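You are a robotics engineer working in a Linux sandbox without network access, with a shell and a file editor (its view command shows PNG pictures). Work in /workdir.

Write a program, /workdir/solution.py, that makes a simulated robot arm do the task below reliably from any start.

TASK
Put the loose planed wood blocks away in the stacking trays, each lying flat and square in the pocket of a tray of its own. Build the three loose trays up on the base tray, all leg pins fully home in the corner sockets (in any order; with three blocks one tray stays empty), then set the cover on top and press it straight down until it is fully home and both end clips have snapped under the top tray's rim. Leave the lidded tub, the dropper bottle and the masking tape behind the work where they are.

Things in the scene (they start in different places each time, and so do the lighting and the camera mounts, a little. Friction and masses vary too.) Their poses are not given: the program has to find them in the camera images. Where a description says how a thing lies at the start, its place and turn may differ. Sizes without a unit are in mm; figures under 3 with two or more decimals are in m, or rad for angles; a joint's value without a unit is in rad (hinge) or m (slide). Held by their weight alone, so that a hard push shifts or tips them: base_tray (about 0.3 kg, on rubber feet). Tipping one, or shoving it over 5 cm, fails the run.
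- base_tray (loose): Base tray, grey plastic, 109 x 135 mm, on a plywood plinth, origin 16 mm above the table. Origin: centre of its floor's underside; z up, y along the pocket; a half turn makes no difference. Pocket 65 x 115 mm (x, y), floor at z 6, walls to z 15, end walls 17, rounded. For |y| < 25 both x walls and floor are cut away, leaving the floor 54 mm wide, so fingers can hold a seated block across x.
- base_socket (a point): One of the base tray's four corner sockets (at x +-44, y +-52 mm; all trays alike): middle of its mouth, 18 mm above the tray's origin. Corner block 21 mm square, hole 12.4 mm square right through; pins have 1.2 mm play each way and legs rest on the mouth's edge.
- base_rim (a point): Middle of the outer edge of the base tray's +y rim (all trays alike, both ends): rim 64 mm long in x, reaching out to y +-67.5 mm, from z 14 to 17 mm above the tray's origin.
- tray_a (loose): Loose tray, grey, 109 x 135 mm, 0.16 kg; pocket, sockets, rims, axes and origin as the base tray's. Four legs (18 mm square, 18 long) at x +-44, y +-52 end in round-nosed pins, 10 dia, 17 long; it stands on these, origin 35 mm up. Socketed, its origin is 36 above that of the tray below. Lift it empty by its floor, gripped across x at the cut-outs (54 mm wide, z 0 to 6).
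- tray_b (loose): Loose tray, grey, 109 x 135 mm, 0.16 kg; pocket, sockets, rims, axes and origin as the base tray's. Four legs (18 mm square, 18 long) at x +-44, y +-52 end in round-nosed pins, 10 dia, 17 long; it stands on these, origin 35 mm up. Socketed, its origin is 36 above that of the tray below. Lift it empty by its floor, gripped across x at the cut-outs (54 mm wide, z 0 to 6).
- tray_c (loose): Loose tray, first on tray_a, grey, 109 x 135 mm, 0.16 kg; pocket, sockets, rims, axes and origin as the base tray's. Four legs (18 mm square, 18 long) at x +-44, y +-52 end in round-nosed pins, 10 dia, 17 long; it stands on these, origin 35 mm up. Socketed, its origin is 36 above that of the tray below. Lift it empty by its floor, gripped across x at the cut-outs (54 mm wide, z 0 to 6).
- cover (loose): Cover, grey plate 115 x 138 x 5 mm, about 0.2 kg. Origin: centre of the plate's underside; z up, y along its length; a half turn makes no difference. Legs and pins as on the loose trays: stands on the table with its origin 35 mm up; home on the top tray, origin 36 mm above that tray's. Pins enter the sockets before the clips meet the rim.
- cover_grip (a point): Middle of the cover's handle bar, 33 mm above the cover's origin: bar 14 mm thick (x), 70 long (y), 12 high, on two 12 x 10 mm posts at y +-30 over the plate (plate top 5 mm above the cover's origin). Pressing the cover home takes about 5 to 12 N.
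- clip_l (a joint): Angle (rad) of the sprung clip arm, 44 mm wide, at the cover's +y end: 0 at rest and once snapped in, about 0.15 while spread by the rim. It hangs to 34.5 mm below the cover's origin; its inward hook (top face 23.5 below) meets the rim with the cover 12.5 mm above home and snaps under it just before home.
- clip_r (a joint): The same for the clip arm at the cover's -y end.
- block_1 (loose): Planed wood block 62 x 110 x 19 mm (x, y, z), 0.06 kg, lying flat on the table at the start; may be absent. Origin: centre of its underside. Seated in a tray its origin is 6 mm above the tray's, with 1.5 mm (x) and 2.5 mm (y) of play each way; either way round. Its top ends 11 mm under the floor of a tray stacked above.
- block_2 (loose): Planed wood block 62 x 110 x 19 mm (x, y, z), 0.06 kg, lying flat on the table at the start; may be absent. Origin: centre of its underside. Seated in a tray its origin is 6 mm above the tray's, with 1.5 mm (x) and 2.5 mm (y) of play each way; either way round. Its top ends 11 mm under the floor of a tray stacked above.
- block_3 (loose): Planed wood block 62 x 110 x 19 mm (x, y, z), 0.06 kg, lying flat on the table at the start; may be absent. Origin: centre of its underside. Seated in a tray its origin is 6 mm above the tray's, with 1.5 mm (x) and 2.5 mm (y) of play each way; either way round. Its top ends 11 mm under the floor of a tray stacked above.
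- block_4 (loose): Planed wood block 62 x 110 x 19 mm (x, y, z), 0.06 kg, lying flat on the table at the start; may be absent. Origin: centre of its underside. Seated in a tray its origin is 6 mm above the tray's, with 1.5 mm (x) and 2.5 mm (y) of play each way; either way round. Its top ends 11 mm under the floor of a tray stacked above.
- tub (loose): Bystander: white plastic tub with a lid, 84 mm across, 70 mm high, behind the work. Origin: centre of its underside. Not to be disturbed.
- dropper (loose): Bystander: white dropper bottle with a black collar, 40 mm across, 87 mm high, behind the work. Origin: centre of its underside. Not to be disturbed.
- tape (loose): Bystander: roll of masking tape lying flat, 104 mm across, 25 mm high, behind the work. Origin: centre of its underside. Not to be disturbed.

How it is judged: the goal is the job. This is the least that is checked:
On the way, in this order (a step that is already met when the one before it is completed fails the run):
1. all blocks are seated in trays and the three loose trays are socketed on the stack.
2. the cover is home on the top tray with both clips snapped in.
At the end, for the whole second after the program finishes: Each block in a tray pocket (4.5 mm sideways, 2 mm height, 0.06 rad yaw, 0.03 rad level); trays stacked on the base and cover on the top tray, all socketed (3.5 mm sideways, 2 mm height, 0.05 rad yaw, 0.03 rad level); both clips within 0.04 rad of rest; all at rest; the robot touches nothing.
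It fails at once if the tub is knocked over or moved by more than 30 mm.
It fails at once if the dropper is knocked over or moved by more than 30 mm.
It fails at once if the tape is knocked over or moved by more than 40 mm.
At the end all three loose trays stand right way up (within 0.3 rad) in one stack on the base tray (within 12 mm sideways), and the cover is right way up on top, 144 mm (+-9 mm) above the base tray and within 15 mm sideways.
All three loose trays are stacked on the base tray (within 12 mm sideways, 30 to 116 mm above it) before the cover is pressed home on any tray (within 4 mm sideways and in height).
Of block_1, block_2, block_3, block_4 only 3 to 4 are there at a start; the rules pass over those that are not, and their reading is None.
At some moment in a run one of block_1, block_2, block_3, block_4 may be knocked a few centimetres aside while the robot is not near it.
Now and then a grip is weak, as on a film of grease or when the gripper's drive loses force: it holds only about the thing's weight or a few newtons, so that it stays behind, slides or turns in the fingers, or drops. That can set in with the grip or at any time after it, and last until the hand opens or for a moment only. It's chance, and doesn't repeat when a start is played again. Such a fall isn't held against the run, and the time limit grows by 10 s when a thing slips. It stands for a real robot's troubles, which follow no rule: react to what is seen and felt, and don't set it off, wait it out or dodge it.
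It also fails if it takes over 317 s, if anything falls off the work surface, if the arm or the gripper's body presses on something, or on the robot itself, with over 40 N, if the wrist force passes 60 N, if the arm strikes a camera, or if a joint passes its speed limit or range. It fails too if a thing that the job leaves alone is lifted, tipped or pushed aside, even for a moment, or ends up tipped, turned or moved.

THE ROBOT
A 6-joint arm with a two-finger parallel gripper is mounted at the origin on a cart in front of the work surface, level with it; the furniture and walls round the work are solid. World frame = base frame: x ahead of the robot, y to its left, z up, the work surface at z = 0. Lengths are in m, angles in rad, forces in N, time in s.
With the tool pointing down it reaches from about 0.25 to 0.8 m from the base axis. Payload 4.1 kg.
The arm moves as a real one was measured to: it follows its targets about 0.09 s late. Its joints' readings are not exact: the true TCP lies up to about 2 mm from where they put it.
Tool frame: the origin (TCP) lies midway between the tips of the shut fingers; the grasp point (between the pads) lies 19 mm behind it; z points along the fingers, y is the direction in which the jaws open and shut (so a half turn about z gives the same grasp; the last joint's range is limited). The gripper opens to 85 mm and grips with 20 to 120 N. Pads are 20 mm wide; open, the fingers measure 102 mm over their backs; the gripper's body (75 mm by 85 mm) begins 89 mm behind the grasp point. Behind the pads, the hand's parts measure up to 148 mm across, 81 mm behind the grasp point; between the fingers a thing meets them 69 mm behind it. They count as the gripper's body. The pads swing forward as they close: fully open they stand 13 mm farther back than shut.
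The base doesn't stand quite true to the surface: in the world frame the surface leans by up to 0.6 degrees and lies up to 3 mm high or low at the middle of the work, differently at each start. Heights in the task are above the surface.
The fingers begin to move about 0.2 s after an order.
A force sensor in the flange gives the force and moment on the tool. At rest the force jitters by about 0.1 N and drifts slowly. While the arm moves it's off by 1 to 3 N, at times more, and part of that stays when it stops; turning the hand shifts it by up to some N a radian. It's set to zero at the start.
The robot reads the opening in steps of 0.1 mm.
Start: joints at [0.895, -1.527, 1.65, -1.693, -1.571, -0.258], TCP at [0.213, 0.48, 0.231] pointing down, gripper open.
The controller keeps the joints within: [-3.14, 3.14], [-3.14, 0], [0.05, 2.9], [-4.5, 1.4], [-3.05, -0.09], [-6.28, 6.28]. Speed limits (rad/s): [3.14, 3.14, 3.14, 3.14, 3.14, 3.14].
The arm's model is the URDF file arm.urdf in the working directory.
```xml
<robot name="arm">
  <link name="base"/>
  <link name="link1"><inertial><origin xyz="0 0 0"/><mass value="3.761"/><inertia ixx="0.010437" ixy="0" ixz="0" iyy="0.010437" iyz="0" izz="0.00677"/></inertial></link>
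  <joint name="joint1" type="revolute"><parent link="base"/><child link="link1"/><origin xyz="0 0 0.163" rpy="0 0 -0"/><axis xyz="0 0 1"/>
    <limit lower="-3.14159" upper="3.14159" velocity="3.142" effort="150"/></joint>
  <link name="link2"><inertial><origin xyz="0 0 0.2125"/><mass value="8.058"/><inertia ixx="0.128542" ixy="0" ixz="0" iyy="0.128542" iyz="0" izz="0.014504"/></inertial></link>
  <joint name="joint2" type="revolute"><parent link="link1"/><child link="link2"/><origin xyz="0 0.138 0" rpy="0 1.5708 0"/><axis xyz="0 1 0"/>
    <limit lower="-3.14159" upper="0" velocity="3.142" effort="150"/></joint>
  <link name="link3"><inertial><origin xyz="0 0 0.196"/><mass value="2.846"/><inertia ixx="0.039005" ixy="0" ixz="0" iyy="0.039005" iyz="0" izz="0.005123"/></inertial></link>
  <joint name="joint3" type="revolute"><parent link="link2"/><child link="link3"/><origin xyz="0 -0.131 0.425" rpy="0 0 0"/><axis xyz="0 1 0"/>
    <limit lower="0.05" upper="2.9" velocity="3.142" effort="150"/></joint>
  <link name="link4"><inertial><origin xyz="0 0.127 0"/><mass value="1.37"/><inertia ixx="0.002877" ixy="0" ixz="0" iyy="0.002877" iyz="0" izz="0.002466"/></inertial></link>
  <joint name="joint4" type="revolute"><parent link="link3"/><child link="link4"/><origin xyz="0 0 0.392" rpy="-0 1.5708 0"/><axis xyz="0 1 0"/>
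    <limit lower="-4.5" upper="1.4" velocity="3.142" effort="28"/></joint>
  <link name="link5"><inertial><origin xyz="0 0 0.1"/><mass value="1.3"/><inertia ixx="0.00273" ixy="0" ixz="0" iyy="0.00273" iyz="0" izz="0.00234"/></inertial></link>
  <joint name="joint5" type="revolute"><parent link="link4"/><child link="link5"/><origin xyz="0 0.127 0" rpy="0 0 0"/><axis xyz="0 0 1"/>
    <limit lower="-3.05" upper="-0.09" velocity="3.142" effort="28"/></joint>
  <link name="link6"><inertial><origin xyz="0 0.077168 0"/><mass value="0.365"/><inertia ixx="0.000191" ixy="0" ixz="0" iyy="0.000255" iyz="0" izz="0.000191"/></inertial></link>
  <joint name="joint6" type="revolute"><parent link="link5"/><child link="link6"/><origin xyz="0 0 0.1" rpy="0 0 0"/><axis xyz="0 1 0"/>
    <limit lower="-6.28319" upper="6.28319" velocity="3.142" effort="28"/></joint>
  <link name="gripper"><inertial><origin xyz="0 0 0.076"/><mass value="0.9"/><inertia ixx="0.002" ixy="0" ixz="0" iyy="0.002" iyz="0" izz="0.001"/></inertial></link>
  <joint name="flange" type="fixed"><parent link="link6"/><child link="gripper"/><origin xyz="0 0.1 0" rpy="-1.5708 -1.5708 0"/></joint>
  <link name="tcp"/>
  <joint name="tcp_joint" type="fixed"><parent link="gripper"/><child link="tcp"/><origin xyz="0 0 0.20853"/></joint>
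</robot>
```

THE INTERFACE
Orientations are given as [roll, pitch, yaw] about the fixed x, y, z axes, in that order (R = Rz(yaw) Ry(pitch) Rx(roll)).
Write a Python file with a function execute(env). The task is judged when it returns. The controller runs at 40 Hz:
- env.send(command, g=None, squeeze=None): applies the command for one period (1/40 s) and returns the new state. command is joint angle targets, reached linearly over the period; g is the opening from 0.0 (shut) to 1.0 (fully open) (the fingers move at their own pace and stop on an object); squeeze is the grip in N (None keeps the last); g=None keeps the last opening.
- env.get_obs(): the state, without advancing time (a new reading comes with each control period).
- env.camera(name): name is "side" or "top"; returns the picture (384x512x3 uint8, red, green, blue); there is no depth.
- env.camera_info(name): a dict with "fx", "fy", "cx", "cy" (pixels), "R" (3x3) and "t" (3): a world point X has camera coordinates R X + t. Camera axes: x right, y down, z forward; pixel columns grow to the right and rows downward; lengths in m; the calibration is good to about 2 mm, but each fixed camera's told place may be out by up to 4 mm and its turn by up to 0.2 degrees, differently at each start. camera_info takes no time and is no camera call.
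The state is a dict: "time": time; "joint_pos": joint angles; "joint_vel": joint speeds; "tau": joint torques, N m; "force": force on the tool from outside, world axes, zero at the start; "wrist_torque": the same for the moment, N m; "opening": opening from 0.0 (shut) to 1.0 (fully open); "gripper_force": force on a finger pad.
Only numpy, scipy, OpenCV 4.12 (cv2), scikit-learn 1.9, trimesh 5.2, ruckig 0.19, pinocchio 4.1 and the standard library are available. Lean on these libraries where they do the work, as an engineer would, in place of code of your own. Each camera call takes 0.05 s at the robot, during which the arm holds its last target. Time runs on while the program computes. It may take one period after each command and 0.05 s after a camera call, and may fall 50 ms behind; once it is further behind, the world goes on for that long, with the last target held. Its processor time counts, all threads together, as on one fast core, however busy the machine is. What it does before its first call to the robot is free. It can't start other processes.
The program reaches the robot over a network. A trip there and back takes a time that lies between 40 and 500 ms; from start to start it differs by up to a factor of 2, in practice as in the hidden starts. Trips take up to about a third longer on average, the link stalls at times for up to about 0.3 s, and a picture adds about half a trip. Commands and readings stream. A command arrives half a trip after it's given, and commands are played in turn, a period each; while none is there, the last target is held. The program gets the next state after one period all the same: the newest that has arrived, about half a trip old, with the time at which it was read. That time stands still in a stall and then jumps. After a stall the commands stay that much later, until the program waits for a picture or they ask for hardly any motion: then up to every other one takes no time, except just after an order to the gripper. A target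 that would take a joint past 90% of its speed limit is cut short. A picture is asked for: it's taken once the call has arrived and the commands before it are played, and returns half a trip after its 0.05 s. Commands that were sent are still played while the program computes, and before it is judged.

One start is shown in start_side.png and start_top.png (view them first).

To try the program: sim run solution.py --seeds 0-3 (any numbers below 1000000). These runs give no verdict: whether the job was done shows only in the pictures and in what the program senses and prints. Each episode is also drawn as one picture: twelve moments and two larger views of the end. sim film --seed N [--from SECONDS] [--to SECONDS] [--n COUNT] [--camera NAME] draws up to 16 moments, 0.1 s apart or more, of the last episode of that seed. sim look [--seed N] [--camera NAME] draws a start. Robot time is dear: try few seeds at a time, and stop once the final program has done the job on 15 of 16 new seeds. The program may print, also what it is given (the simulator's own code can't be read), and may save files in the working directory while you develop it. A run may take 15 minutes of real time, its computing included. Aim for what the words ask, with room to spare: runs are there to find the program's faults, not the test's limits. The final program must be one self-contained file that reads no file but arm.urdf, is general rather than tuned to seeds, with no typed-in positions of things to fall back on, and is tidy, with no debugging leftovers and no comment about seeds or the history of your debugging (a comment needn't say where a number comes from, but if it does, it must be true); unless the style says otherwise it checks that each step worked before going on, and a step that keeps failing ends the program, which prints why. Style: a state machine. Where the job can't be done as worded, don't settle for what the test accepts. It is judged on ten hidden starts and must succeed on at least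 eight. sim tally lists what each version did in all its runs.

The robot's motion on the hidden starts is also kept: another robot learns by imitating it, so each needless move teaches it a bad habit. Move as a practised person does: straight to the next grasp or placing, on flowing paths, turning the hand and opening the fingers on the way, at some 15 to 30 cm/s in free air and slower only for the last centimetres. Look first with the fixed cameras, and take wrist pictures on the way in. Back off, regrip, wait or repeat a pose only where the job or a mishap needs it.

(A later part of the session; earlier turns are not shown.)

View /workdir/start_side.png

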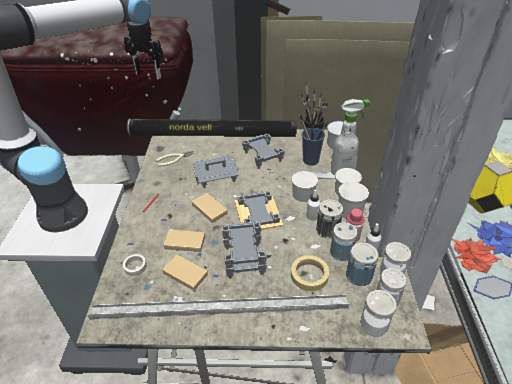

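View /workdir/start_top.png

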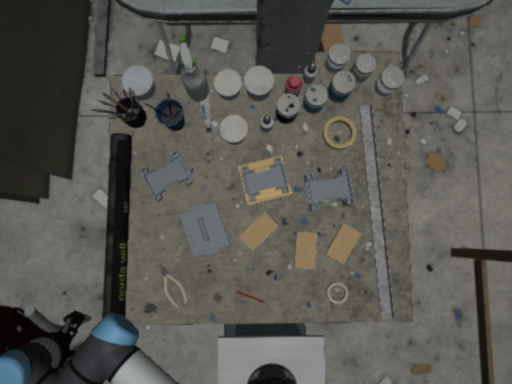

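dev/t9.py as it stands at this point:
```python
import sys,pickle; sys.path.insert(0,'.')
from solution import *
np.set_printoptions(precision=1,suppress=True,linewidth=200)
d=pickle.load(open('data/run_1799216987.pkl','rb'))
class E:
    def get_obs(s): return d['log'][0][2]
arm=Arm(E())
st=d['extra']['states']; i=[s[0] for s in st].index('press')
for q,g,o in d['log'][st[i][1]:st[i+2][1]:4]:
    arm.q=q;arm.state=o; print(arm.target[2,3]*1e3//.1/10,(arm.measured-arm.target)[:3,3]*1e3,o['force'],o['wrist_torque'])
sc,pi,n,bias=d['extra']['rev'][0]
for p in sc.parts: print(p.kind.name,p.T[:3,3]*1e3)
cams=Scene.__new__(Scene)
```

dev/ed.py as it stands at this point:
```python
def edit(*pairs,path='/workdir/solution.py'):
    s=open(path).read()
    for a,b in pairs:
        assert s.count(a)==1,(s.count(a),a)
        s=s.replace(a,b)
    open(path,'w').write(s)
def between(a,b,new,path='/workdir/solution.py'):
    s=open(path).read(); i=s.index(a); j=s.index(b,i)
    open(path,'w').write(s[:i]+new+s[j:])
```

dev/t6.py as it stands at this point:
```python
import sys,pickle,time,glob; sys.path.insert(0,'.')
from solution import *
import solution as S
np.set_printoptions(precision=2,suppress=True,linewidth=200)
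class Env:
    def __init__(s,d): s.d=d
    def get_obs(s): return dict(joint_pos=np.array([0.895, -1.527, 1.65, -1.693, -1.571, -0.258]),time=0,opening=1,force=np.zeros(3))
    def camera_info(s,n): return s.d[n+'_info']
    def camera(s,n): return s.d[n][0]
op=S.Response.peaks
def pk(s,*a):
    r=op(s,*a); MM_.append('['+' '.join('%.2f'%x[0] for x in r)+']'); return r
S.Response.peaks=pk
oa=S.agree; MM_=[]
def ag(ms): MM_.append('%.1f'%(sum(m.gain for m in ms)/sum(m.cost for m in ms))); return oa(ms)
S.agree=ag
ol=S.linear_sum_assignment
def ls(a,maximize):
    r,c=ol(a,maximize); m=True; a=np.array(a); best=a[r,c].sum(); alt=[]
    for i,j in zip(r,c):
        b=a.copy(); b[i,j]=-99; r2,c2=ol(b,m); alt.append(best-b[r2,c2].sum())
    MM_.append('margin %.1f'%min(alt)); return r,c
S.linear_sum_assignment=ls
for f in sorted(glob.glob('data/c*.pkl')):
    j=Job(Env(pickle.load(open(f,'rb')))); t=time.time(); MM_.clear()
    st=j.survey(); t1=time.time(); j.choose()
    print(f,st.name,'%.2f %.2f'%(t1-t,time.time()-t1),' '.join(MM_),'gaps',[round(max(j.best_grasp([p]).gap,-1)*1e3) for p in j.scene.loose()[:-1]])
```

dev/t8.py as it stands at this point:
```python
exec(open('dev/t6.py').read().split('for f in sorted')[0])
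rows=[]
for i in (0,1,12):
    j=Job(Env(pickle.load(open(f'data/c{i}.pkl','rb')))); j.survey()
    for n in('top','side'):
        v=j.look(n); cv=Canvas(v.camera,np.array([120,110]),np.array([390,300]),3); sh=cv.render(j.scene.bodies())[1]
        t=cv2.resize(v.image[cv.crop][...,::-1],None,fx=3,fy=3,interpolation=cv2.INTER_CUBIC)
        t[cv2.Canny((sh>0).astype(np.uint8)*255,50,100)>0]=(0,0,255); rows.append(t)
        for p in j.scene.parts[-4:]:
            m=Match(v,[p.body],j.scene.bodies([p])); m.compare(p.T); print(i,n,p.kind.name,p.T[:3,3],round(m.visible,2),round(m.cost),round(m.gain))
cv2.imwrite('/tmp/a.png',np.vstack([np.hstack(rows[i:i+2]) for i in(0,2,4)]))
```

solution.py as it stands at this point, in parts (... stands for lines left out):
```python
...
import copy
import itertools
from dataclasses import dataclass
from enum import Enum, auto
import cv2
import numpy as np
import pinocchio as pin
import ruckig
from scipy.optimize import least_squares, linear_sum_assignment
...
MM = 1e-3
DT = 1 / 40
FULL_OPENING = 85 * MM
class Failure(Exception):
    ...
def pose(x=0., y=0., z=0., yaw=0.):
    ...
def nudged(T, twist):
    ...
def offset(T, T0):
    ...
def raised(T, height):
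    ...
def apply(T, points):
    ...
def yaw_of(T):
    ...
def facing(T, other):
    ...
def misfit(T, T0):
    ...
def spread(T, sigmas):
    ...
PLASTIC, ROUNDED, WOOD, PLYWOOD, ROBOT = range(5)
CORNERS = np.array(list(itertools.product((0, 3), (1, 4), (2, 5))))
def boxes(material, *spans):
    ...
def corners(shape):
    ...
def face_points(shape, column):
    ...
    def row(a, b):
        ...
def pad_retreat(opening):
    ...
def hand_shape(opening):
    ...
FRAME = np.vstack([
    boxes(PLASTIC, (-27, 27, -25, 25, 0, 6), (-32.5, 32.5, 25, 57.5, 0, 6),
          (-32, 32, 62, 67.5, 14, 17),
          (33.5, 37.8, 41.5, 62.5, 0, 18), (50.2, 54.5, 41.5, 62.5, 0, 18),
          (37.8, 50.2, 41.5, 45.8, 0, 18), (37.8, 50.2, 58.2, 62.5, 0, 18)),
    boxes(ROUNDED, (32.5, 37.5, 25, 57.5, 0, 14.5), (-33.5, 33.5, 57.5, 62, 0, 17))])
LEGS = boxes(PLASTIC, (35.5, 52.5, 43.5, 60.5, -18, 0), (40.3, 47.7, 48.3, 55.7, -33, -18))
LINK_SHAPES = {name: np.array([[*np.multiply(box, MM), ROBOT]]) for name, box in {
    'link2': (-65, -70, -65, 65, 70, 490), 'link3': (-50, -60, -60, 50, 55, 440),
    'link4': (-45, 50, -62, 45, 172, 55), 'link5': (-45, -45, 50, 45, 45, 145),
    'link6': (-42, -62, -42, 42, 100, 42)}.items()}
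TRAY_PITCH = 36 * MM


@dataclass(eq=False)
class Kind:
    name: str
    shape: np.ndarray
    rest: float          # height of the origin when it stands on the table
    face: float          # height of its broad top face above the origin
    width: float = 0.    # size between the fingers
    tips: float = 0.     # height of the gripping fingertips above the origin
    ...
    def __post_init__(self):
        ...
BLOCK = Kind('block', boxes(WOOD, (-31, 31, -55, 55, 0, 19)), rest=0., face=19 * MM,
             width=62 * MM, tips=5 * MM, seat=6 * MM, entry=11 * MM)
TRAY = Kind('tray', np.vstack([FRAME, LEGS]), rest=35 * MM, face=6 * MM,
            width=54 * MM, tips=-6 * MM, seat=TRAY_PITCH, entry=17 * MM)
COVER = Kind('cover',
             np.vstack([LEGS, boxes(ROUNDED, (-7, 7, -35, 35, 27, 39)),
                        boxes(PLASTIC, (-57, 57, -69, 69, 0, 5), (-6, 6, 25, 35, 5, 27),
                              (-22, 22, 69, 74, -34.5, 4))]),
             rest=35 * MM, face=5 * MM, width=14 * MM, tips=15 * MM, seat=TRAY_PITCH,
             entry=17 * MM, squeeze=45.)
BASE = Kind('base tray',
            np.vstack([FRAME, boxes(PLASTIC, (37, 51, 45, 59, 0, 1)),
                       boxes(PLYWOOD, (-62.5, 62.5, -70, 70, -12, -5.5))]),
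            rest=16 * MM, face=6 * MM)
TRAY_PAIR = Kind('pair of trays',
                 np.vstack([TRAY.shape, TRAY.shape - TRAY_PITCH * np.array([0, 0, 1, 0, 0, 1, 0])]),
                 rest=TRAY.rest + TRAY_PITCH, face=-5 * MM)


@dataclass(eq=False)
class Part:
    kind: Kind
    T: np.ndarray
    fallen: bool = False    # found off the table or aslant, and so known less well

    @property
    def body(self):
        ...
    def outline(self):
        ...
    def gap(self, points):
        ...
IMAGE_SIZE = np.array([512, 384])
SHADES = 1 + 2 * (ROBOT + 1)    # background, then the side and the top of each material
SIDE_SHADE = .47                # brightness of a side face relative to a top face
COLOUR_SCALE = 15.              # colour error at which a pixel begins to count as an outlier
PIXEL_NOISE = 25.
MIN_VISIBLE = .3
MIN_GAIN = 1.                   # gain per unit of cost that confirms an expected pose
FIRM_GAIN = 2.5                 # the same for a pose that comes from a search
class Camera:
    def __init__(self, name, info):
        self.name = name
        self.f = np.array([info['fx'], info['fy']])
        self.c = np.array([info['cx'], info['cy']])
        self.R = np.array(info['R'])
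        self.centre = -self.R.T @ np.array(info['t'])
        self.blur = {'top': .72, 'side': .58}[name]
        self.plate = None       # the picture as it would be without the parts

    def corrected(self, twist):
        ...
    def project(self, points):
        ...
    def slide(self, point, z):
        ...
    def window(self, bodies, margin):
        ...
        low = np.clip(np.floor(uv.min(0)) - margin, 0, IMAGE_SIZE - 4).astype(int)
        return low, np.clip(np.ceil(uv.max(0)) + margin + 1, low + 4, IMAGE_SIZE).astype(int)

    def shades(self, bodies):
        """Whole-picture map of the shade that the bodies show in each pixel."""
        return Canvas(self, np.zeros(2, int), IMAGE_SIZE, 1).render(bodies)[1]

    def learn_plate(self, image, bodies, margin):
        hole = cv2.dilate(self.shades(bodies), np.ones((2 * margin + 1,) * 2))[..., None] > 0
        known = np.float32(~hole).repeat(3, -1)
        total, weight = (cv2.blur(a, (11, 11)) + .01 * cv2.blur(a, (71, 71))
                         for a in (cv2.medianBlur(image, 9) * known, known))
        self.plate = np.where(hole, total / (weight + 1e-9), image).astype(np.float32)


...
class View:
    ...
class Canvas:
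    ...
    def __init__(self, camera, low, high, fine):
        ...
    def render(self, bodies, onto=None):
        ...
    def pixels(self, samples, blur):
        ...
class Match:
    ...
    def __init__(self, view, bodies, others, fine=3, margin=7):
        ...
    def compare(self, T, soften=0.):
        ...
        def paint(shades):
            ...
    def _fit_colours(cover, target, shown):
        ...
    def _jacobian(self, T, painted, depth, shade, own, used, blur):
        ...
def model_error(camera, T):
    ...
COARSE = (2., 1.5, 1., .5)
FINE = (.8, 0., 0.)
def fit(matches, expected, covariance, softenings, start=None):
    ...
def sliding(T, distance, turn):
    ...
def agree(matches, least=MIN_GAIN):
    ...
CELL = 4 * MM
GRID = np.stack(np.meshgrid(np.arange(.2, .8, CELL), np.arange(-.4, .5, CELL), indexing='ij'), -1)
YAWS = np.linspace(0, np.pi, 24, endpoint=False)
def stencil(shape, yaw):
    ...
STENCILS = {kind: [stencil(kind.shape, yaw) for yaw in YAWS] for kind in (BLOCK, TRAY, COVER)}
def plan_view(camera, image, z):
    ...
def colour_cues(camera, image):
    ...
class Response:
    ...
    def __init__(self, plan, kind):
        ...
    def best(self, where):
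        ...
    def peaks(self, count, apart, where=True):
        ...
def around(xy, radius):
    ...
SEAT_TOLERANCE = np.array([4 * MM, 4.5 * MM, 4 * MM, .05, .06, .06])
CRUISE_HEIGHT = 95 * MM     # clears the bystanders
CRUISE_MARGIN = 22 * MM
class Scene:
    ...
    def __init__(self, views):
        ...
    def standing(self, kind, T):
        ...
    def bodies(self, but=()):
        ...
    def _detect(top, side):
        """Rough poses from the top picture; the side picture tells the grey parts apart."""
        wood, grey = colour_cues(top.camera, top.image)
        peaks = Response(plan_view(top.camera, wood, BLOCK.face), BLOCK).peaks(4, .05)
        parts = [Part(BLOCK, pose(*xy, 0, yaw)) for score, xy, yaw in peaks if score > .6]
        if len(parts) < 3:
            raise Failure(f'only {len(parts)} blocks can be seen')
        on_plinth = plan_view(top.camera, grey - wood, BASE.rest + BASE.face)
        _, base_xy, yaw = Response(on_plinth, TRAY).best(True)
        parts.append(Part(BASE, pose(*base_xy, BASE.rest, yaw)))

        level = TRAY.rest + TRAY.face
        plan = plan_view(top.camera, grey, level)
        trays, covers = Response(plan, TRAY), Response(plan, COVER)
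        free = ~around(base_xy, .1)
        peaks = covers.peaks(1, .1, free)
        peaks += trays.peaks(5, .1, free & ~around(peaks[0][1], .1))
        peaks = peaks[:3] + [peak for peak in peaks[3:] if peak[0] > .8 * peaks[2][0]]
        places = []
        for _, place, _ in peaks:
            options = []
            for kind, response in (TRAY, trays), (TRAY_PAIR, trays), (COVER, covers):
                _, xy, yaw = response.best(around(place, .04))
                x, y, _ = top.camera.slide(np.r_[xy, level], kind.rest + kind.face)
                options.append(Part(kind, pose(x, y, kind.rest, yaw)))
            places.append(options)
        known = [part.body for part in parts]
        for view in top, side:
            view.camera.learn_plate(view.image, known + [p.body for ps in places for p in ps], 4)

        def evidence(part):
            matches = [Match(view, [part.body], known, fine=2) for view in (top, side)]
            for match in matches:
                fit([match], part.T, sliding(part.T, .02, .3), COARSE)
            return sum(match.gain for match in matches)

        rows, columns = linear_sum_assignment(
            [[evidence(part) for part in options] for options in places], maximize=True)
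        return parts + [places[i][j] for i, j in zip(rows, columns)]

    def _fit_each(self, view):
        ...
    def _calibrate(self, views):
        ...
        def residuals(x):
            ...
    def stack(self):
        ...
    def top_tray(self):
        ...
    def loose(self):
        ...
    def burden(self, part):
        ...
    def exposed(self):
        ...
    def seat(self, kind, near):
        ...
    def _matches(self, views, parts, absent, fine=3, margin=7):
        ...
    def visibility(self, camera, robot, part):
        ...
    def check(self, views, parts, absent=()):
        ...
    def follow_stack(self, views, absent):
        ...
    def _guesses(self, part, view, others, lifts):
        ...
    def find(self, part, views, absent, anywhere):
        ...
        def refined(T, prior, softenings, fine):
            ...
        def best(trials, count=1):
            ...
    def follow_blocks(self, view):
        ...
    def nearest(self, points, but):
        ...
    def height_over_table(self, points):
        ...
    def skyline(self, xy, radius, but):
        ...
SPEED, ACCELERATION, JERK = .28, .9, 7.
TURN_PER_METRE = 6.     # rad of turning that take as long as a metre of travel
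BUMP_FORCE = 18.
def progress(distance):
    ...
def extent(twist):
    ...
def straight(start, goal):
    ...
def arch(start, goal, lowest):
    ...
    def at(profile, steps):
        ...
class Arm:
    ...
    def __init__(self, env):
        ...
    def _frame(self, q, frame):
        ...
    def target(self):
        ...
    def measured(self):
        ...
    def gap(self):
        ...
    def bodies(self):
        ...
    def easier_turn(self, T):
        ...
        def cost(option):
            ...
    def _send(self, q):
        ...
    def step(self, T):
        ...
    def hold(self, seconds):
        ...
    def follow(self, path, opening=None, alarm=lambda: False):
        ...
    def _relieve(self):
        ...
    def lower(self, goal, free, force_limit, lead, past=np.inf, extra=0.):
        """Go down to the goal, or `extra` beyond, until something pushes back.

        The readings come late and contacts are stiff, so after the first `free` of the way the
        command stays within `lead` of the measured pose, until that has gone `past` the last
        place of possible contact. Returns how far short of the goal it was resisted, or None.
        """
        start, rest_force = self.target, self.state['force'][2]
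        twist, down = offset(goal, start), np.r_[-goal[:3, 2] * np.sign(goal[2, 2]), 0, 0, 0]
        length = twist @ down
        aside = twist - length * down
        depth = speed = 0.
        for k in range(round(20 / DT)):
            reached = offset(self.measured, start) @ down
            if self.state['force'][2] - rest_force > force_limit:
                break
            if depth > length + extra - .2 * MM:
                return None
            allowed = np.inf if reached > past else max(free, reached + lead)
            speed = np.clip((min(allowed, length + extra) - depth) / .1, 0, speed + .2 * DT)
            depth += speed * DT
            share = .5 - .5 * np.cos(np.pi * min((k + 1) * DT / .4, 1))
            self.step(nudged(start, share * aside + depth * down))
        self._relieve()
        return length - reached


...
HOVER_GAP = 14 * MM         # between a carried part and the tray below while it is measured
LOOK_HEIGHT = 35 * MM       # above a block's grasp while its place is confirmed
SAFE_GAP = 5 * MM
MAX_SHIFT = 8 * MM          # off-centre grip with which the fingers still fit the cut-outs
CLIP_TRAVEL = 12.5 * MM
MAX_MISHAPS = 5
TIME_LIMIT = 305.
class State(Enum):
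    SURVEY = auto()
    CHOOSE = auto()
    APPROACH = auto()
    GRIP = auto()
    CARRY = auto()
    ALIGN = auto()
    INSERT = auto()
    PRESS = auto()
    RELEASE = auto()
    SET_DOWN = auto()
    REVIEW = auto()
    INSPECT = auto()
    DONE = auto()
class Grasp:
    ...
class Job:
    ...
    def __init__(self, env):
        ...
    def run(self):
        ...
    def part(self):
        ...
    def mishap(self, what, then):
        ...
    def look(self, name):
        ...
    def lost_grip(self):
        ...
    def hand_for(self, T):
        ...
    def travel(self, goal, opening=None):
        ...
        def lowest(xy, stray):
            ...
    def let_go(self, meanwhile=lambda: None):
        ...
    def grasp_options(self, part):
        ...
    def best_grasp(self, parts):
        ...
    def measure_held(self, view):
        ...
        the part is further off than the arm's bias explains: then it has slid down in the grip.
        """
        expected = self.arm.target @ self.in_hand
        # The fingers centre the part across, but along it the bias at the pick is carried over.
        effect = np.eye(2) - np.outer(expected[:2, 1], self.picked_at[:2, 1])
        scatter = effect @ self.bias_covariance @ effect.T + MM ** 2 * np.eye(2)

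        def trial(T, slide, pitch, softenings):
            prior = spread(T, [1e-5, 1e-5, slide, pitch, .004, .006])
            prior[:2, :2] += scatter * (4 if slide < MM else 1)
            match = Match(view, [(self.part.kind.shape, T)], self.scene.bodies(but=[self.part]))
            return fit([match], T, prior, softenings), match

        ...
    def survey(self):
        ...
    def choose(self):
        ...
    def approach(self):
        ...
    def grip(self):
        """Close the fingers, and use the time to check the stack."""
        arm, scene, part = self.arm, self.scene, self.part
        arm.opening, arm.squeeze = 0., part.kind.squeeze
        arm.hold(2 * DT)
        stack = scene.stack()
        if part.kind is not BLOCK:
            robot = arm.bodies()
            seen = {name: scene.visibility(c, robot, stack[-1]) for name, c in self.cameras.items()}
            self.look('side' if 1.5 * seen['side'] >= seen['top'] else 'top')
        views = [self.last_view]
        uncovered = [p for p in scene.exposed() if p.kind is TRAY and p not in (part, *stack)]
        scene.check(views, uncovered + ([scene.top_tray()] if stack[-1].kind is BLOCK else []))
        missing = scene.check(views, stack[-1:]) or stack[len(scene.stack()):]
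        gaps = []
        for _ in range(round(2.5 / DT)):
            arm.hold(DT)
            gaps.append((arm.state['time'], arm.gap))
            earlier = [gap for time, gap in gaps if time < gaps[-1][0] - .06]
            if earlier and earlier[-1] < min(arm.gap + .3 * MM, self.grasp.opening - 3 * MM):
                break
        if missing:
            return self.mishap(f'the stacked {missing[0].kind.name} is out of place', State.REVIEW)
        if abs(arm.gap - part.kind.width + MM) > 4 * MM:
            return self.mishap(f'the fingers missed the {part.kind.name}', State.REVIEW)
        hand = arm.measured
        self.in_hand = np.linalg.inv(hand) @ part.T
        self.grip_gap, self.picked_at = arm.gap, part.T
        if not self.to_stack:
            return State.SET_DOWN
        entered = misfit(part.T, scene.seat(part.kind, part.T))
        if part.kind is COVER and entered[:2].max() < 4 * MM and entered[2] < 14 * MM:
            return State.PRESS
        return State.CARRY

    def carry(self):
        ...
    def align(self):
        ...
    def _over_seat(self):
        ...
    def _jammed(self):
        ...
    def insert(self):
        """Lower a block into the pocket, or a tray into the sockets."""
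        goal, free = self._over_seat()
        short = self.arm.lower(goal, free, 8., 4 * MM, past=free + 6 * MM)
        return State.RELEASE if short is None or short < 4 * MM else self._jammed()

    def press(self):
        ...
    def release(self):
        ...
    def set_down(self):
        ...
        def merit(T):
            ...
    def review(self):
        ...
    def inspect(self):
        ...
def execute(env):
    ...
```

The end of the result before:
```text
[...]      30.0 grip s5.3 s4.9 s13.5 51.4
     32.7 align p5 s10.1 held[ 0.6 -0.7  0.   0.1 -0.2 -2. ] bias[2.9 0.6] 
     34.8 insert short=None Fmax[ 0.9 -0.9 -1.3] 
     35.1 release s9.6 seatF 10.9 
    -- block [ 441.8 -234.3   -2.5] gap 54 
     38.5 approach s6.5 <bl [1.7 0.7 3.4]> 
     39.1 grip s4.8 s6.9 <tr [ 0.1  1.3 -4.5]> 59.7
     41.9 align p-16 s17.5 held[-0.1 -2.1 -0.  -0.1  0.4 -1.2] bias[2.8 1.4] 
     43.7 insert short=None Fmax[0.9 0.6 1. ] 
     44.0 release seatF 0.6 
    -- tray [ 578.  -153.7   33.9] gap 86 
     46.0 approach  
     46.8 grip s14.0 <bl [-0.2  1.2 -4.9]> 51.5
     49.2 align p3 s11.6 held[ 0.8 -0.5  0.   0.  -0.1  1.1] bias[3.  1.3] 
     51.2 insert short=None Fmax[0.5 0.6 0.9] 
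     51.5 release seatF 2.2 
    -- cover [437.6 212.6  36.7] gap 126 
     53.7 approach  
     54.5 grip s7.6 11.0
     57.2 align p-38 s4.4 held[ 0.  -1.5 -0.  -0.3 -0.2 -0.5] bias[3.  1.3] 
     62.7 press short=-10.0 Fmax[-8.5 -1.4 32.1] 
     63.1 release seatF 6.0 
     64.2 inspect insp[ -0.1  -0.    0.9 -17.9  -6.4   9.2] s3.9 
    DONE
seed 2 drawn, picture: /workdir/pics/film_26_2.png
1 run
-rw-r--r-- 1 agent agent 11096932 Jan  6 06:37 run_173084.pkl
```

```bash
cd /workdir; cat > dev/rp.py <<'E'
import sys,pickle; sys.path.insert(0,'.')
from solution import *
import solution as S
np.set_printoptions(precision=1,suppress=True,linewidth=200)
KINDS={k.name:k for k in(BLOCK,TRAY,COVER,BASE)}
class Replay:
    def __init__(s,f): s.d=pickle.load(open(f,'rb')); s.i=0; s.o=s.d['log'][0][2]
    def get_obs(s): return s.o
    def camera_info(s,n): return s.d['info'][n]
    def camera(s,n):
        nn,im,s.o,k=s.d['pics'][s.i]; assert nn==n; s.i+=1; s.job.arm.q=s.d['log'][k-1][0] if k else s.job.arm.q; return im
def load(f):
    e=Replay(f); j=e.job=Job(e); j.survey(); return e,j
def restore(e,j,rec):
    n,parts,pi,e.i,j.arm.bias,j.in_hand,j.picked_at,j.bias_covariance,j.arm.q=rec[:9]
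    j.arm.bias=j.arm.bias.copy(); j.bias_covariance=j.bias_covariance.copy()
    j.scene.parts=[Part(KINDS[k],T) for k,T in parts]; j.scene.base=[p for p in j.scene.parts if p.kind is BASE][0]
    j.grasp=Grasp(j.scene.parts[pi],None,0,0,None)
def signed(T,T0): return offset(np.linalg.inv(T0)@facing(T,T0),np.eye(4))*1e3
def overlay(v,bodies,centre,r=45,z=6):
    u=v.camera.project(centre).astype(int); cv=Canvas(v.camera,np.maximum(u-r,0),np.maximum(u-r,0)+2*r,z); sh=cv.render(bodies)[1]
    t=cv2.resize(v.image[cv.crop][...,::-1],None,fx=z,fy=z,interpolation=cv2.INTER_CUBIC); t0=t.copy()
    t[cv2.Canny(sh*60,20,40)>0]=(0,0,255)
    return np.hstack([t0,t,cv2.resize(v.camera.plate[cv.crop][...,::-1],None,fx=z,fy=z).astype(np.uint8)])
E
cat > dev/t9.py <<'E'
from rp import *
e,j=load('data/run_173084.pkl'); d=e.d; arm=j.arm
st=d['extra']['states']; i=[s[0] for s in st].index('press')
for q,g,o in d['log'][st[i][1]:st[i+2][1]:5]:
    arm.q=q;arm.state=o; print('%.1f'%(arm.target[2,3]*1e3),(arm.measured-arm.target)[:3,3]*1e3,o['force'],o['wrist_torque'],'%.1f %.1f'%(o['opening']*85,o['gripper_force']))
rows=[]
for rec in d['extra']['rev'][-4:-1]:
    restore(e,j,rec); v=j.look('side'); T=j.measure_held(v); rows.append(overlay(v,[(j.part.kind.shape,T)],T[:3,3]))
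cv2.imwrite('/tmp/a.png',np.vstack(rows))
E
OMP_NUM_THREADS=1 PYTHONPATH=dev python dev/t9.py
```

View /tmp/a.png

```text
Traceback (most recent call last):
  File "/workdir/dev/t9.py", line 1, in <module>
    from rp import *
  File "/workdir/dev/rp.py", line 2, in <module>
    from solution import *
  File "/workdir/solution.py", line 13, in <module>
    import cv2
ModuleNotFoundError: No module named 'cv2'
```

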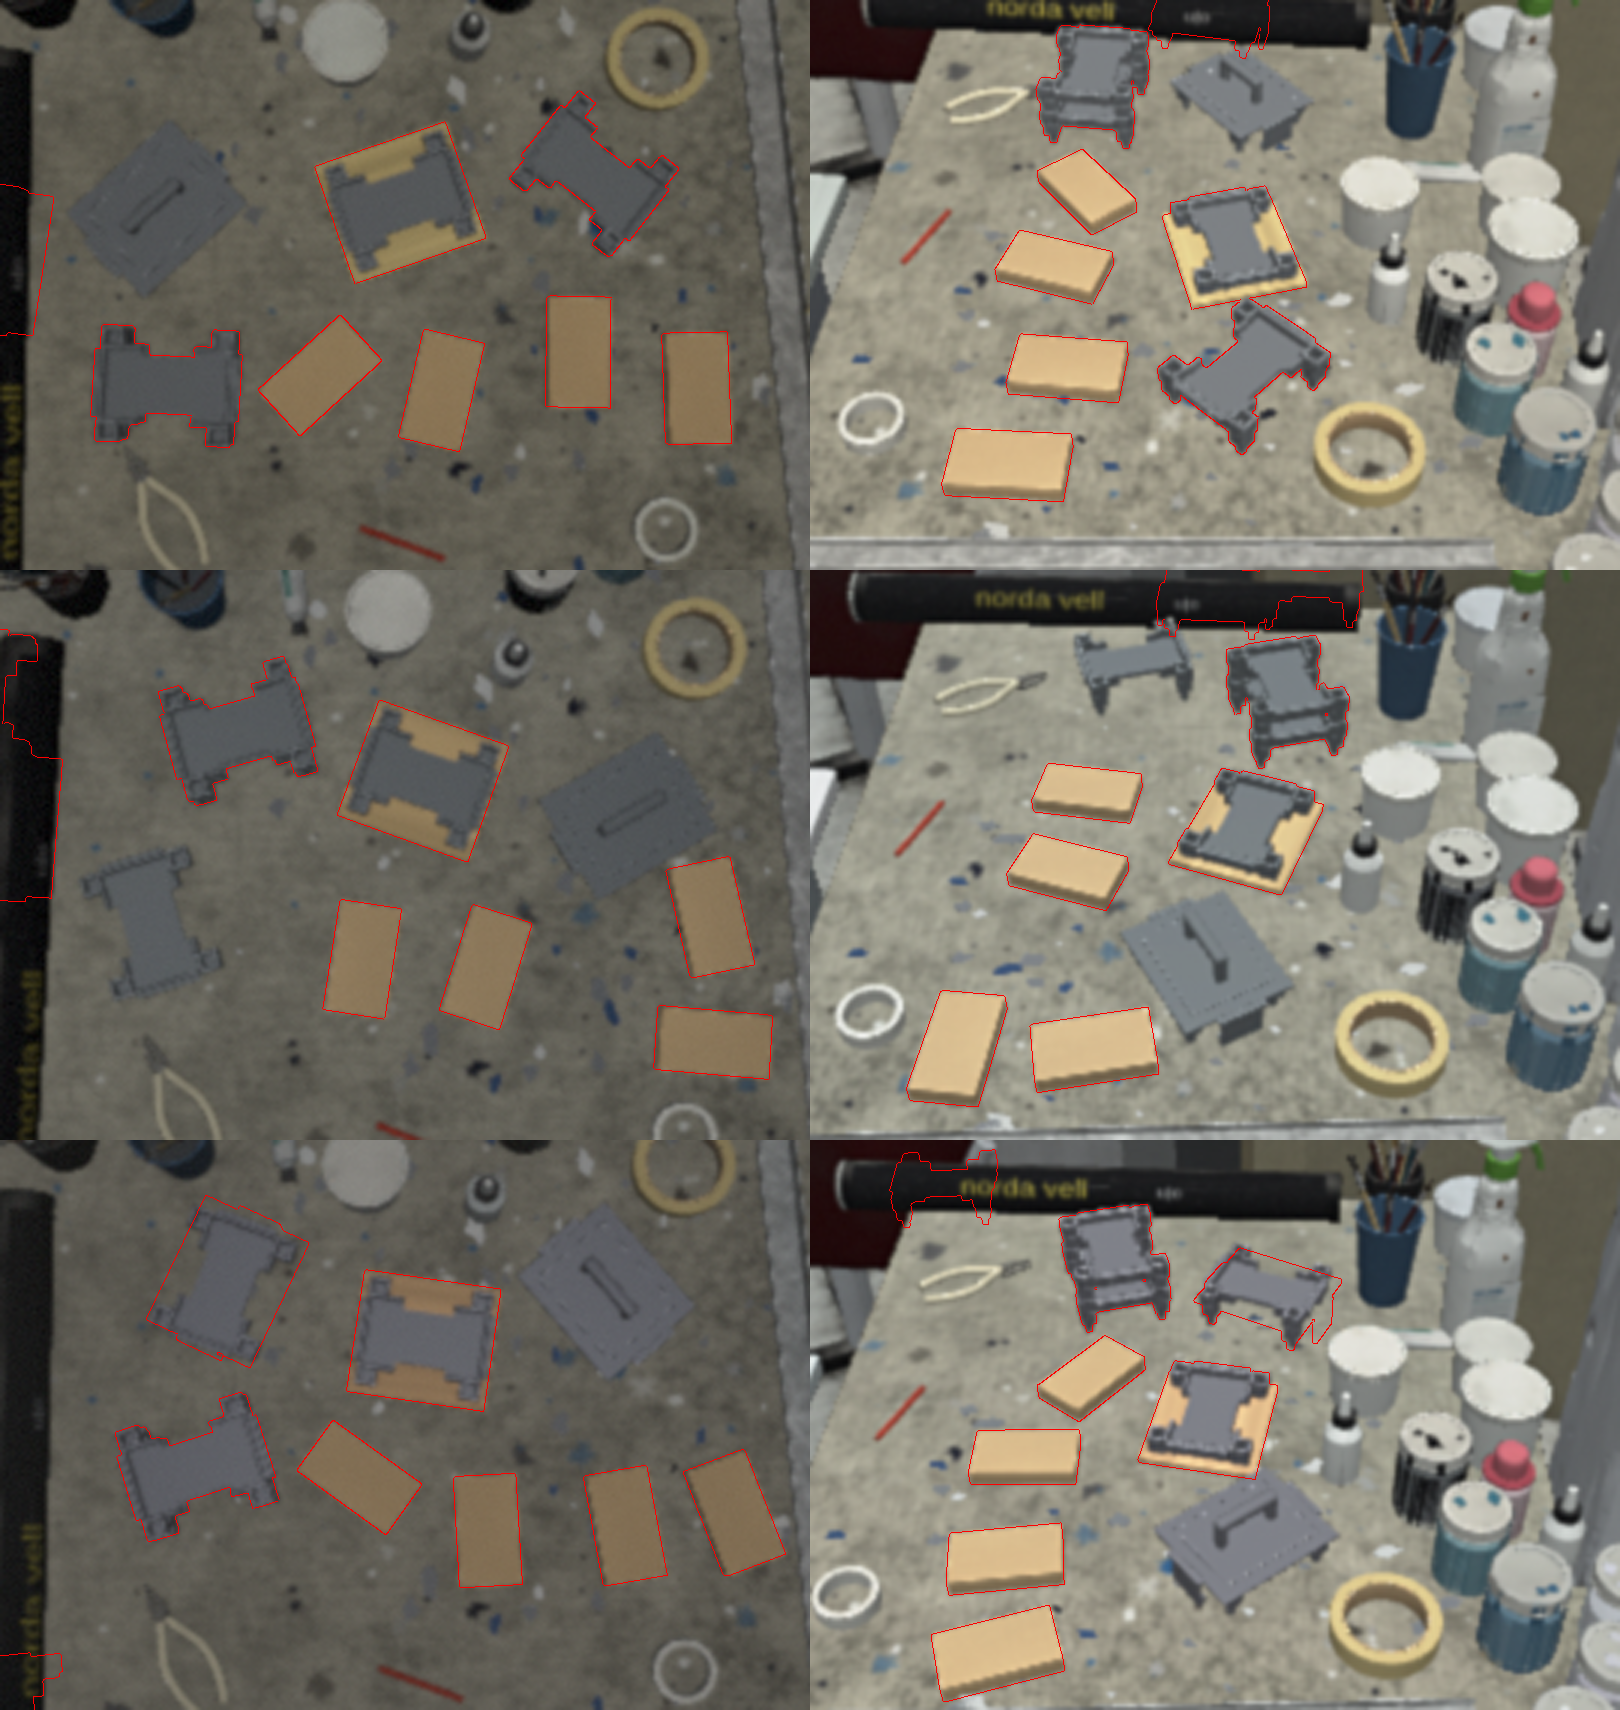

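```bash
cd /workdir; OMP_NUM_THREADS=1 python dev/t9.py
```

View /tmp/a.png

```text
207.0 [-0.1  0.  -0.2] [-0.  -0.1 -2.3] [-0.  0.  0.] 11.0 46.5
204.5 [0.  0.4 2.4] [ 0.2 -0.  -2.4] [-0.  0.  0.] 11.0 46.5
198.9 [0.2 1.1 8. ] [ 0.1 -0.  -2.2] [-0. -0.  0.] 11.0 46.5
194.5 [ 0.3  1.1 10.9] [ 0.   0.1 -1.9] [-0. -0. -0.] 11.0 46.5
193.5 [0.1 0.5 7.6] [-0.  -0.  -1.8] [-0. -0.  0.] 11.0 46.5
193.2 [-0.1  0.2  3.8] [-0.2  0.  -1.8] [-0. -0.  0.] 11.0 46.5
192.2 [-0.2  0.   2. ] [-0.7 -0.4 -2.3] [-0. -0. -0.] 11.0 46.5
190.7 [-0.2  0.   2.4] [-0.4  0.4 -2.3] [-0. -0. -0.] 11.0 46.5
189.7 [-0.1 -0.   2.9] [-0.2  0.  -2.4] [-0.  0.  0.] 11.0 46.5
189.0 [-0.1  0.   2.7] [-0.2  0.3 -2. ] [ 0.1 -0.  -0. ] 11.0 46.5
187.8 [-0.1  0.   2.9] [ 0.3  0.  -2. ] [ 0.1 -0.  -0. ] 11.0 46.3
186.9 [-0.1  0.   2.4] [ 0.   0.3 -1.6] [ 0. -0.  0.] 11.0 46.2
185.8 [-0.1  0.   2.7] [-0.2  0.3 -1. ] [ 0. -0.  0.] 11.0 46.3
184.8 [-0.1  0.   2.8] [ 0.   0.6 -1.2] [ 0. -0. -0.] 11.0 46.3
183.8 [-0.1 -0.   2.6] [ 0.2  0.3 -0.6] [0. 0. 0.] 11.0 46.4
182.8 [-0.  -0.   2.8] [0.2 0.3 0. ] [0. 0. 0.] 11.0 46.4
181.9 [ 0.  -0.   2.9] [-0.1  0.3  1.1] [0. 0. 0.] 11.0 46.5
181.1 [ 0.1 -0.   2.7] [-0.   0.1  3.3] [0. 0. 0.] 11.0 46.7
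180.0 [-0.  -0.1  2.6] [ 0.1 -0.9 -0.2] [-0.2 -0.   0. ] 11.0 46.2
178.9 [-0.1 -0.1  2.6] [-0.1 -0.9 -0.5] [-0.2  0.1 -0. ] 11.0 45.8
178.1 [-0.1 -0.1  3. ] [-0.1 -1.   0.4] [-0.3  0.1  0. ] 11.0 45.9
177.4 [ 0.2 -0.2  2.9] [0.2 0.4 0.7] [ 0.1 -0.1 -0. ] 11.0 45.8
176.3 [-0.1  0.   2.4] [ 0.3  0.3 -1.7] [-0.  0. -0.] 11.0 44.9
175.3 [ 0.  -0.   3.2] [-1.7  0.3  4.4] [ 0.1  0.4 -0. ] 11.0 45.4
174.9 [ 0.1 -0.   3.1] [-2.3  0.6  6.9] [ 0.1  0.7 -0. ] 11.0 46.0
174.0 [0.1 0.  2.5] [-2.3  0.4  7.1] [ 0.2  0.6 -0. ] 11.0 47.7
173.0 [0.1 0.  3. ] [-2.   0.6  7.4] [ 0.2  0.6 -0. ] 11.0 48.3
172.4 [0.2 0.  3.1] [-1.7  0.5  7.6] [ 0.2  0.7 -0. ] 11.0 48.9
171.8 [0.2 0.  2.8] [-2.2  0.6  7.3] [ 0.2  0.7 -0. ] 11.0 49.9
170.8 [0.2 0.  2.8] [-2.3  0.5  7.8] [ 0.2  0.6 -0. ] 11.0 51.2
170.1 [0.2 0.  3. ] [-2.5  0.6  7.7] [ 0.2  0.7 -0. ] 11.0 51.9
169.4 [0.2 0.  2.9] [-2.4  0.2  7.7] [ 0.2  0.7 -0. ] 11.0 52.8
168.6 [0.2 0.  2.8] [-2.1  0.5  8.2] [ 0.2  0.7 -0. ] 11.0 54.0
167.8 [0.2 0.  3. ] [-2.2  0.5  8.1] [ 0.2  0.7 -0. ] 11.0 54.9
167.1 [0.2 0.  3. ] [-1.9  0.3  8.6] [ 0.2  0.7 -0. ] 11.0 55.8
166.4 [0.2 0.  2.8] [-2.3  0.2  8.8] [ 0.2  0.7 -0. ] 11.0 57.1
165.6 [0.2 0.  2.9] [-2.7  0.6  8.6] [ 0.2  0.7 -0. ] 11.0 58.2
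164.8 [0.2 0.  2.9] [-2.6  0.6  9.3] [ 0.2  0.7 -0. ] 11.0 59.3
164.1 [0.2 0.  3. ] [-2.6  0.5  9.1] [ 0.2  0.8 -0. ] 11.0 60.3
163.5 [0.3 0.  2.8] [-2.6  0.7 12.6] [ 0.2  0.8 -0. ] 11.0 61.8
163.0 [ 0.4 -0.   3.2] [-4.7  1.  17.8] [ 0.3  1.5 -0. ] 11.0 62.3
165.2 [ 0.3 -0.   0.8] [-7.   1.1 23.9] [0.3 2.1 0. ] 11.0 63.0
166.2 [ 0.4 -0.  -0.3] [-7.6  1.  29. ] [0.3 2.3 0. ] 11.0 63.6
166.2 [ 0.4 -0.  -0. ] [-4.6  0.4 17.6] [ 0.2  1.4 -0. ] 11.0 62.3
166.2 [0.1 0.  0.3] [-0.5  0.2  2.9] [ 0.1  0.2 -0. ] 11.0 60.7
166.2 [0.1 0.  0.3] [-0.3  0.1  3.3] [ 0.1  0.2 -0. ] 11.0 60.7
166.2 [0.1 0.  0.3] [-0.4  0.2  3.3] [ 0.1  0.2 -0. ] 11.0 60.7
```

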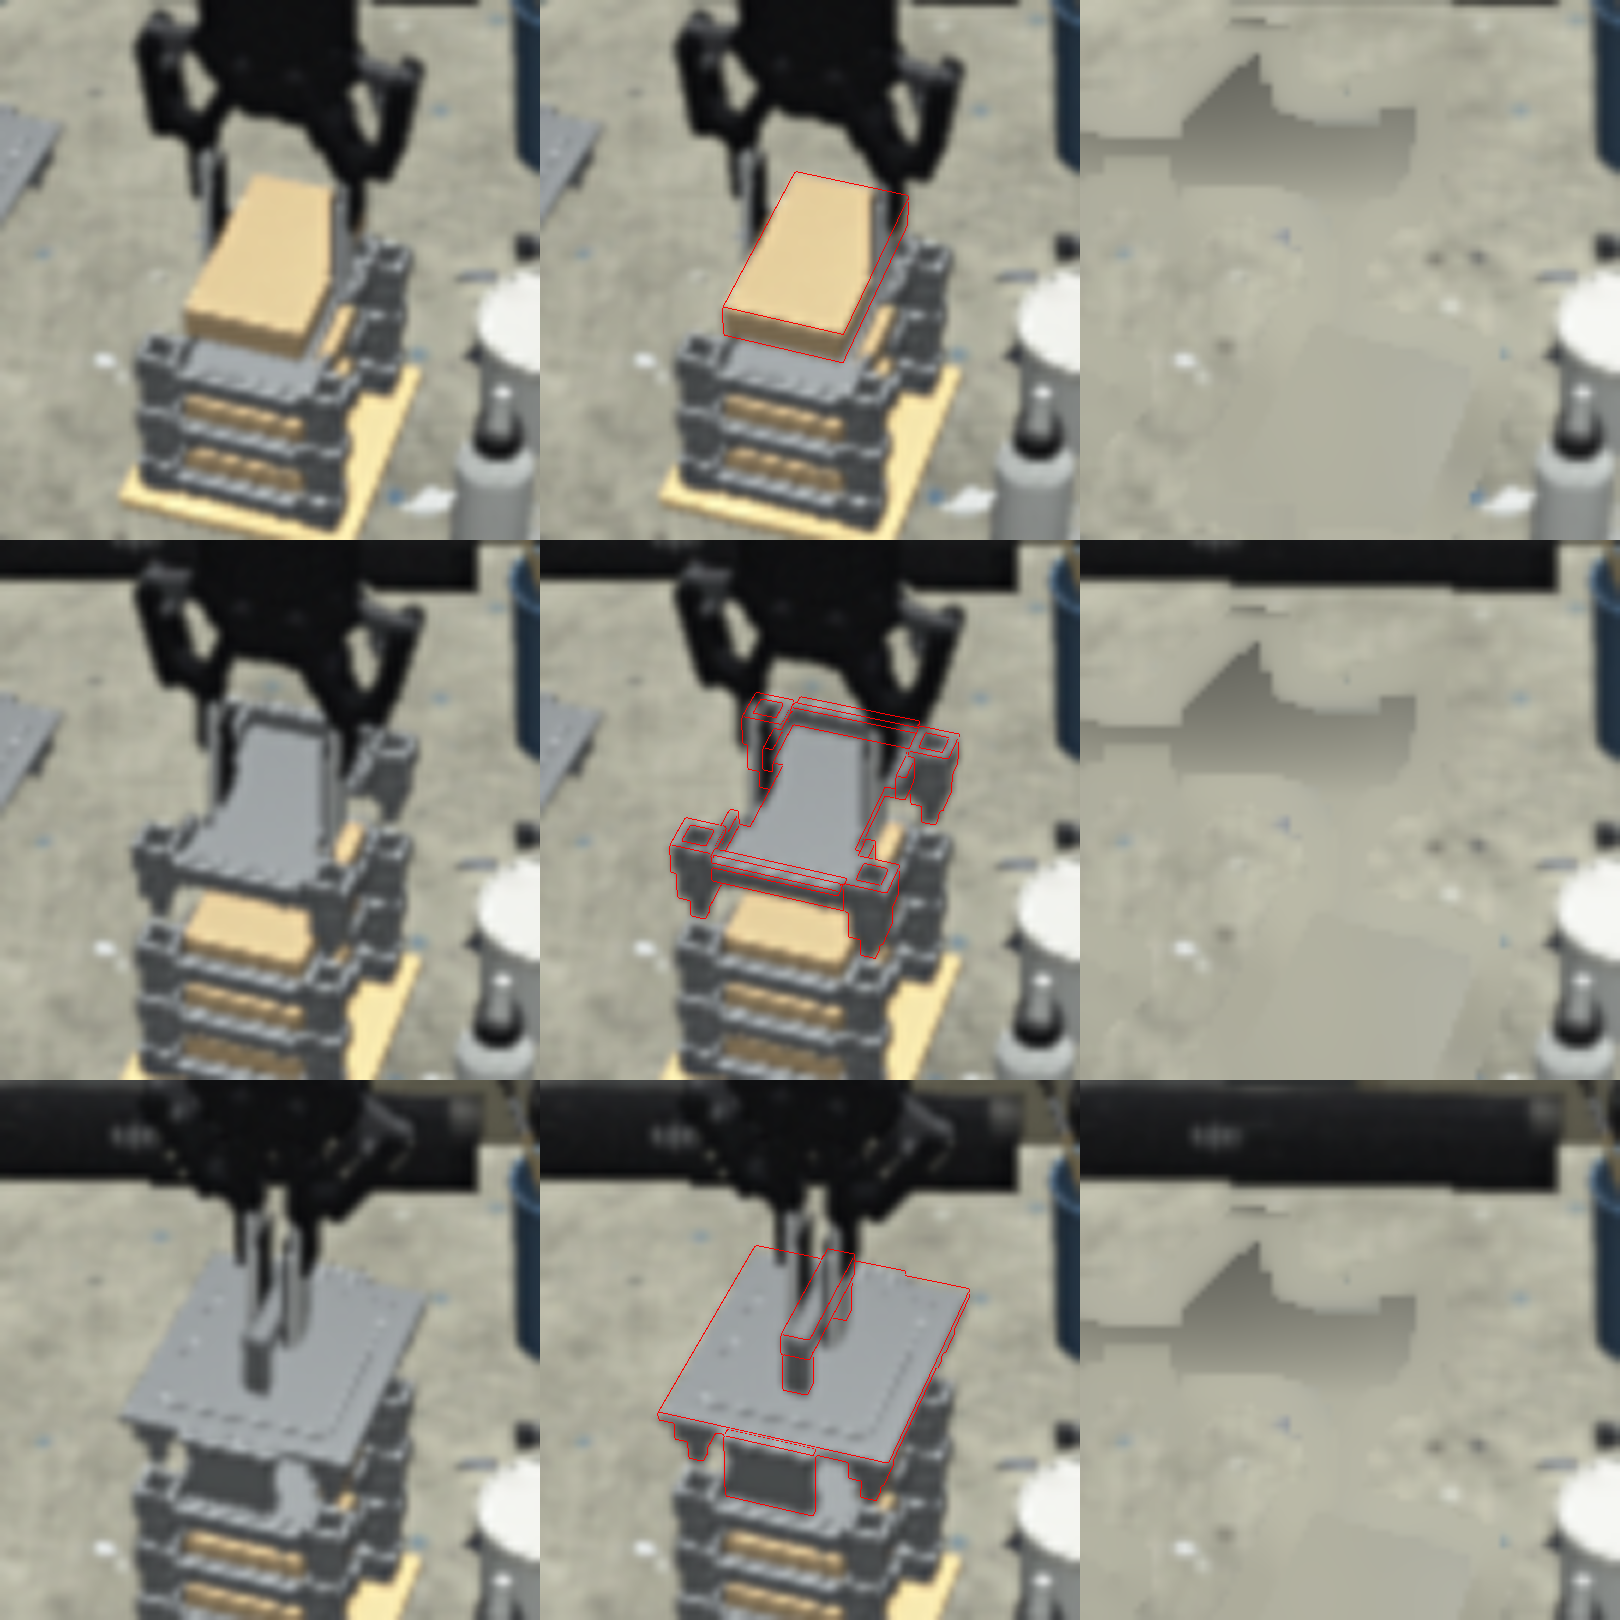

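```bash
cd /workdir; python - <<'E'
import sys; sys.path.insert(0,'dev')
from ed import *
between("    def learn_plate","@dataclass\nclass View",'''    def hidden(self, bodies, margin):
        return cv2.dilate(self.shades(bodies), np.ones((2 * margin + 1,) * 2)) > 0

    def guess_plate(self, image, bodies, margin):
        """Take the plate from a picture, painting over the bodies with the colours around them."""
        self.guessed = self.hidden(bodies, margin)
        known = np.float32(~self.guessed)[..., None].repeat(3, -1)
        total, weight = (sum(cv2.blur(a, (size, size)) / size ** 3 for size in (7, 15, 31, 91))
                         for a in (cv2.medianBlur(image, 7) * known, known))
        self.plate = np.float32(np.where(known, image, total / (weight + 1e-12)))

    def improve_plate(self, image, bodies):
        """Replace guessed pixels with those that this picture shows bare."""
        bare = self.guessed & ~self.hidden(bodies, 4)
        self.plate[bare] = image[bare]
        self.guessed &= ~bare


''')
s=open('solution.py').read().replace('learn_plate','guess_plate'); open('solution.py','w').write(s)
edit(("        self.plate = None       # the picture as it would be without the parts\n","        self.plate = None       # the picture as it would be without the parts\n        self.guessed = None     # where the plate has not been seen yet\n"),
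("""        missing = scene.check(views, stack[-1:]) or stack[len(scene.stack()):]
""","""        missing = scene.check(views, stack[-1:]) or stack[len(scene.stack()):]
        if part.kind is BLOCK and not missing or part.kind is COVER:
            self.last_view.camera.improve_plate(self.last_view.image,
                                                scene.bodies() + self.last_view.robot)
"""),
("""            speed = np.clip((min(allowed, length + extra) - depth) / .1, 0, speed + .2 * DT)
""","""            wish = max((free - depth) / .28, (allowed - depth) / .1)
            speed = np.clip(min(wish, (length + extra - depth) / .1), 0, speed + .25 * DT)
"""),
("allowed = np.inf if reached > past else max(free, reached + lead)","allowed = np.inf if reached > past else reached + lead"),
("short = self.arm.lower(goal, free, 8., 4 * MM, past=free + 6 * MM)","short = self.arm.lower(raised(goal, .5 * MM), free, 8., 4 * MM, past=free + 6 * MM)"),
)
between("        def trial(T, slide","    # States",'''        def match_at(T):
            return Match(view, [(self.part.kind.shape, T)], self.scene.bodies(but=[self.part]))

        firm = spread(expected, [0, 0, .1 * MM, .002, .004, .006])
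        firm[:2, :2] += scatter
        lever = expected[:3, 3] - (self.arm.target @ pose(z=-15 * MM))[:3, 3]
        pitching = np.r_[np.cross(expected[:3, 0], lever), expected[:3, 0]]
        sinking = np.r_[0, 0, -1, 0, 0, 0]
        slipped = firm + .3 ** 2 * np.outer(pitching, pitching) + .02 ** 2 * np.outer(sinking, sinking)

        match = match_at(expected)
        wide = firm.copy()
        wide[:2, :2] += 3 * scatter
        T = fit([match], expected, wide, COARSE + FINE)
        error, is_there = offset(T, expected)[:2], agree([match])
        pitch = misfit(fit([match], expected, slipped, FINE, start=T), expected)[3]
        if is_there and error @ np.linalg.solve(scatter, error) < 10 and pitch < .045:
            gain = self.bias_covariance @ effect.T @ np.linalg.inv(scatter)
            self.arm.bias[:2] += gain @ error
            self.bias_covariance += (.4 * MM) ** 2 * np.eye(2) - gain @ effect @ self.bias_covariance
            return T
        trials = []
        for sink, pitch in itertools.product((0, 10 * MM), (0, .25, -.25, .6, -.6)):
            start = nudged(expected, sink * sinking + pitch * pitching)
            match = match_at(start)
            trials.append((fit([match], expected, slipped, 2 * COARSE + FINE, start), match))
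        T, match = max(trials, key=lambda trial: trial[1].gain)
        return T if agree([match], FIRM_GAIN) else None

''')
E
cat > dev/t10.py <<'E'
exec(open('dev/t6.py').read().split('oa=S.agree')[0])
from multiprocessing import Pool
import rp
def setshapes(b0,b1,c0,c1):
    BLOCK.shape=boxes(WOOD,(-31,31,-54.8,54.8,b0,b1))
    COVER.shape=np.vstack([LEGS, boxes(ROUNDED, (-7, 7, -35, 35, 27, 39)),boxes(PLASTIC, (-56.5, 56.5, -69, 69, c0, c1), (-6, 6, 25, 35, c1, 27),(-22, 22, 69, 74, -34.5, c1))])
def one(a):
    i,p=a; setshapes(*p); j=Job(Env(pickle.load(open(f'data/c{i}.pkl','rb')))); j.survey(); V=[j.look(n) for n in j.cameras]; out=[]
    for part in j.scene.exposed():
        R=[]
        for v in V:
            m=Match(v,[part.body],j.scene.bodies([part])); R.append(fit([m],part.T,sliding(part.T,.01,.1),FINE))
        out.append((part.kind.name,*(offset(R[1],R[0])[[0,1,5]]*1e3),m.cost))
    return out
with Pool(4) as pool:
  for p in [(0,19,0,5),(.8,18,.8,4),(0,17.3,0,3)]:
    o=sum(pool.map(one,[(i,p) for i in range(20)]),[]); print(p)
    for k in rp.KINDS:
        a=np.array([x[1:] for x in o if x[0]==k]); print('  ',k,np.round(a.mean(0),2).tolist(),np.round(a.std(0),2).tolist())
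E
OMP_NUM_THREADS=1 python dev/t10.py
```

```text
multiprocessing.pool.RemoteTraceback: 
"""
Traceback (most recent call last):
  File "/workdir/dev/t10.py", line 8, in one
    i,p=a; setshapes(*p); j=Job(Env(pickle.load(open(f'data/c{i}.pkl','rb')))); j.survey(); V=[j.look(n) for n in j.cameras]; out=[]
                                                                                ~~~~~~~~^^
  File "/workdir/solution.py", line 1089, in survey
    self.scene = Scene(views)
                 ~~~~~^^^^^^^
  File "/workdir/solution.py", line 501, in __init__
    self.parts = self._detect(*views)
                 ~~~~~~~~~~~~^^^^^^^^
  File "/workdir/solution.py", line 525, in _detect
    peaks = Response(plan_view(top.camera, wood, BLOCK.face), BLOCK).peaks(4, .05)
  File "<string>", line 12, in pk
NameError: name 'MM_' is not defined. Did you mean: 'MM'?
"""

The above exception was the direct cause of the following exception:

Traceback (most recent call last):
  File "/workdir/dev/t10.py", line 17, in <module>
    o=sum(pool.map(one,[(i,p) for i in range(20)]),[]); print(p)
          ~~~~~~~~^^^^^^^^^^^^^^^^^^^^^^^^^^^^^^^^
NameError: name 'MM_' is not defined
```

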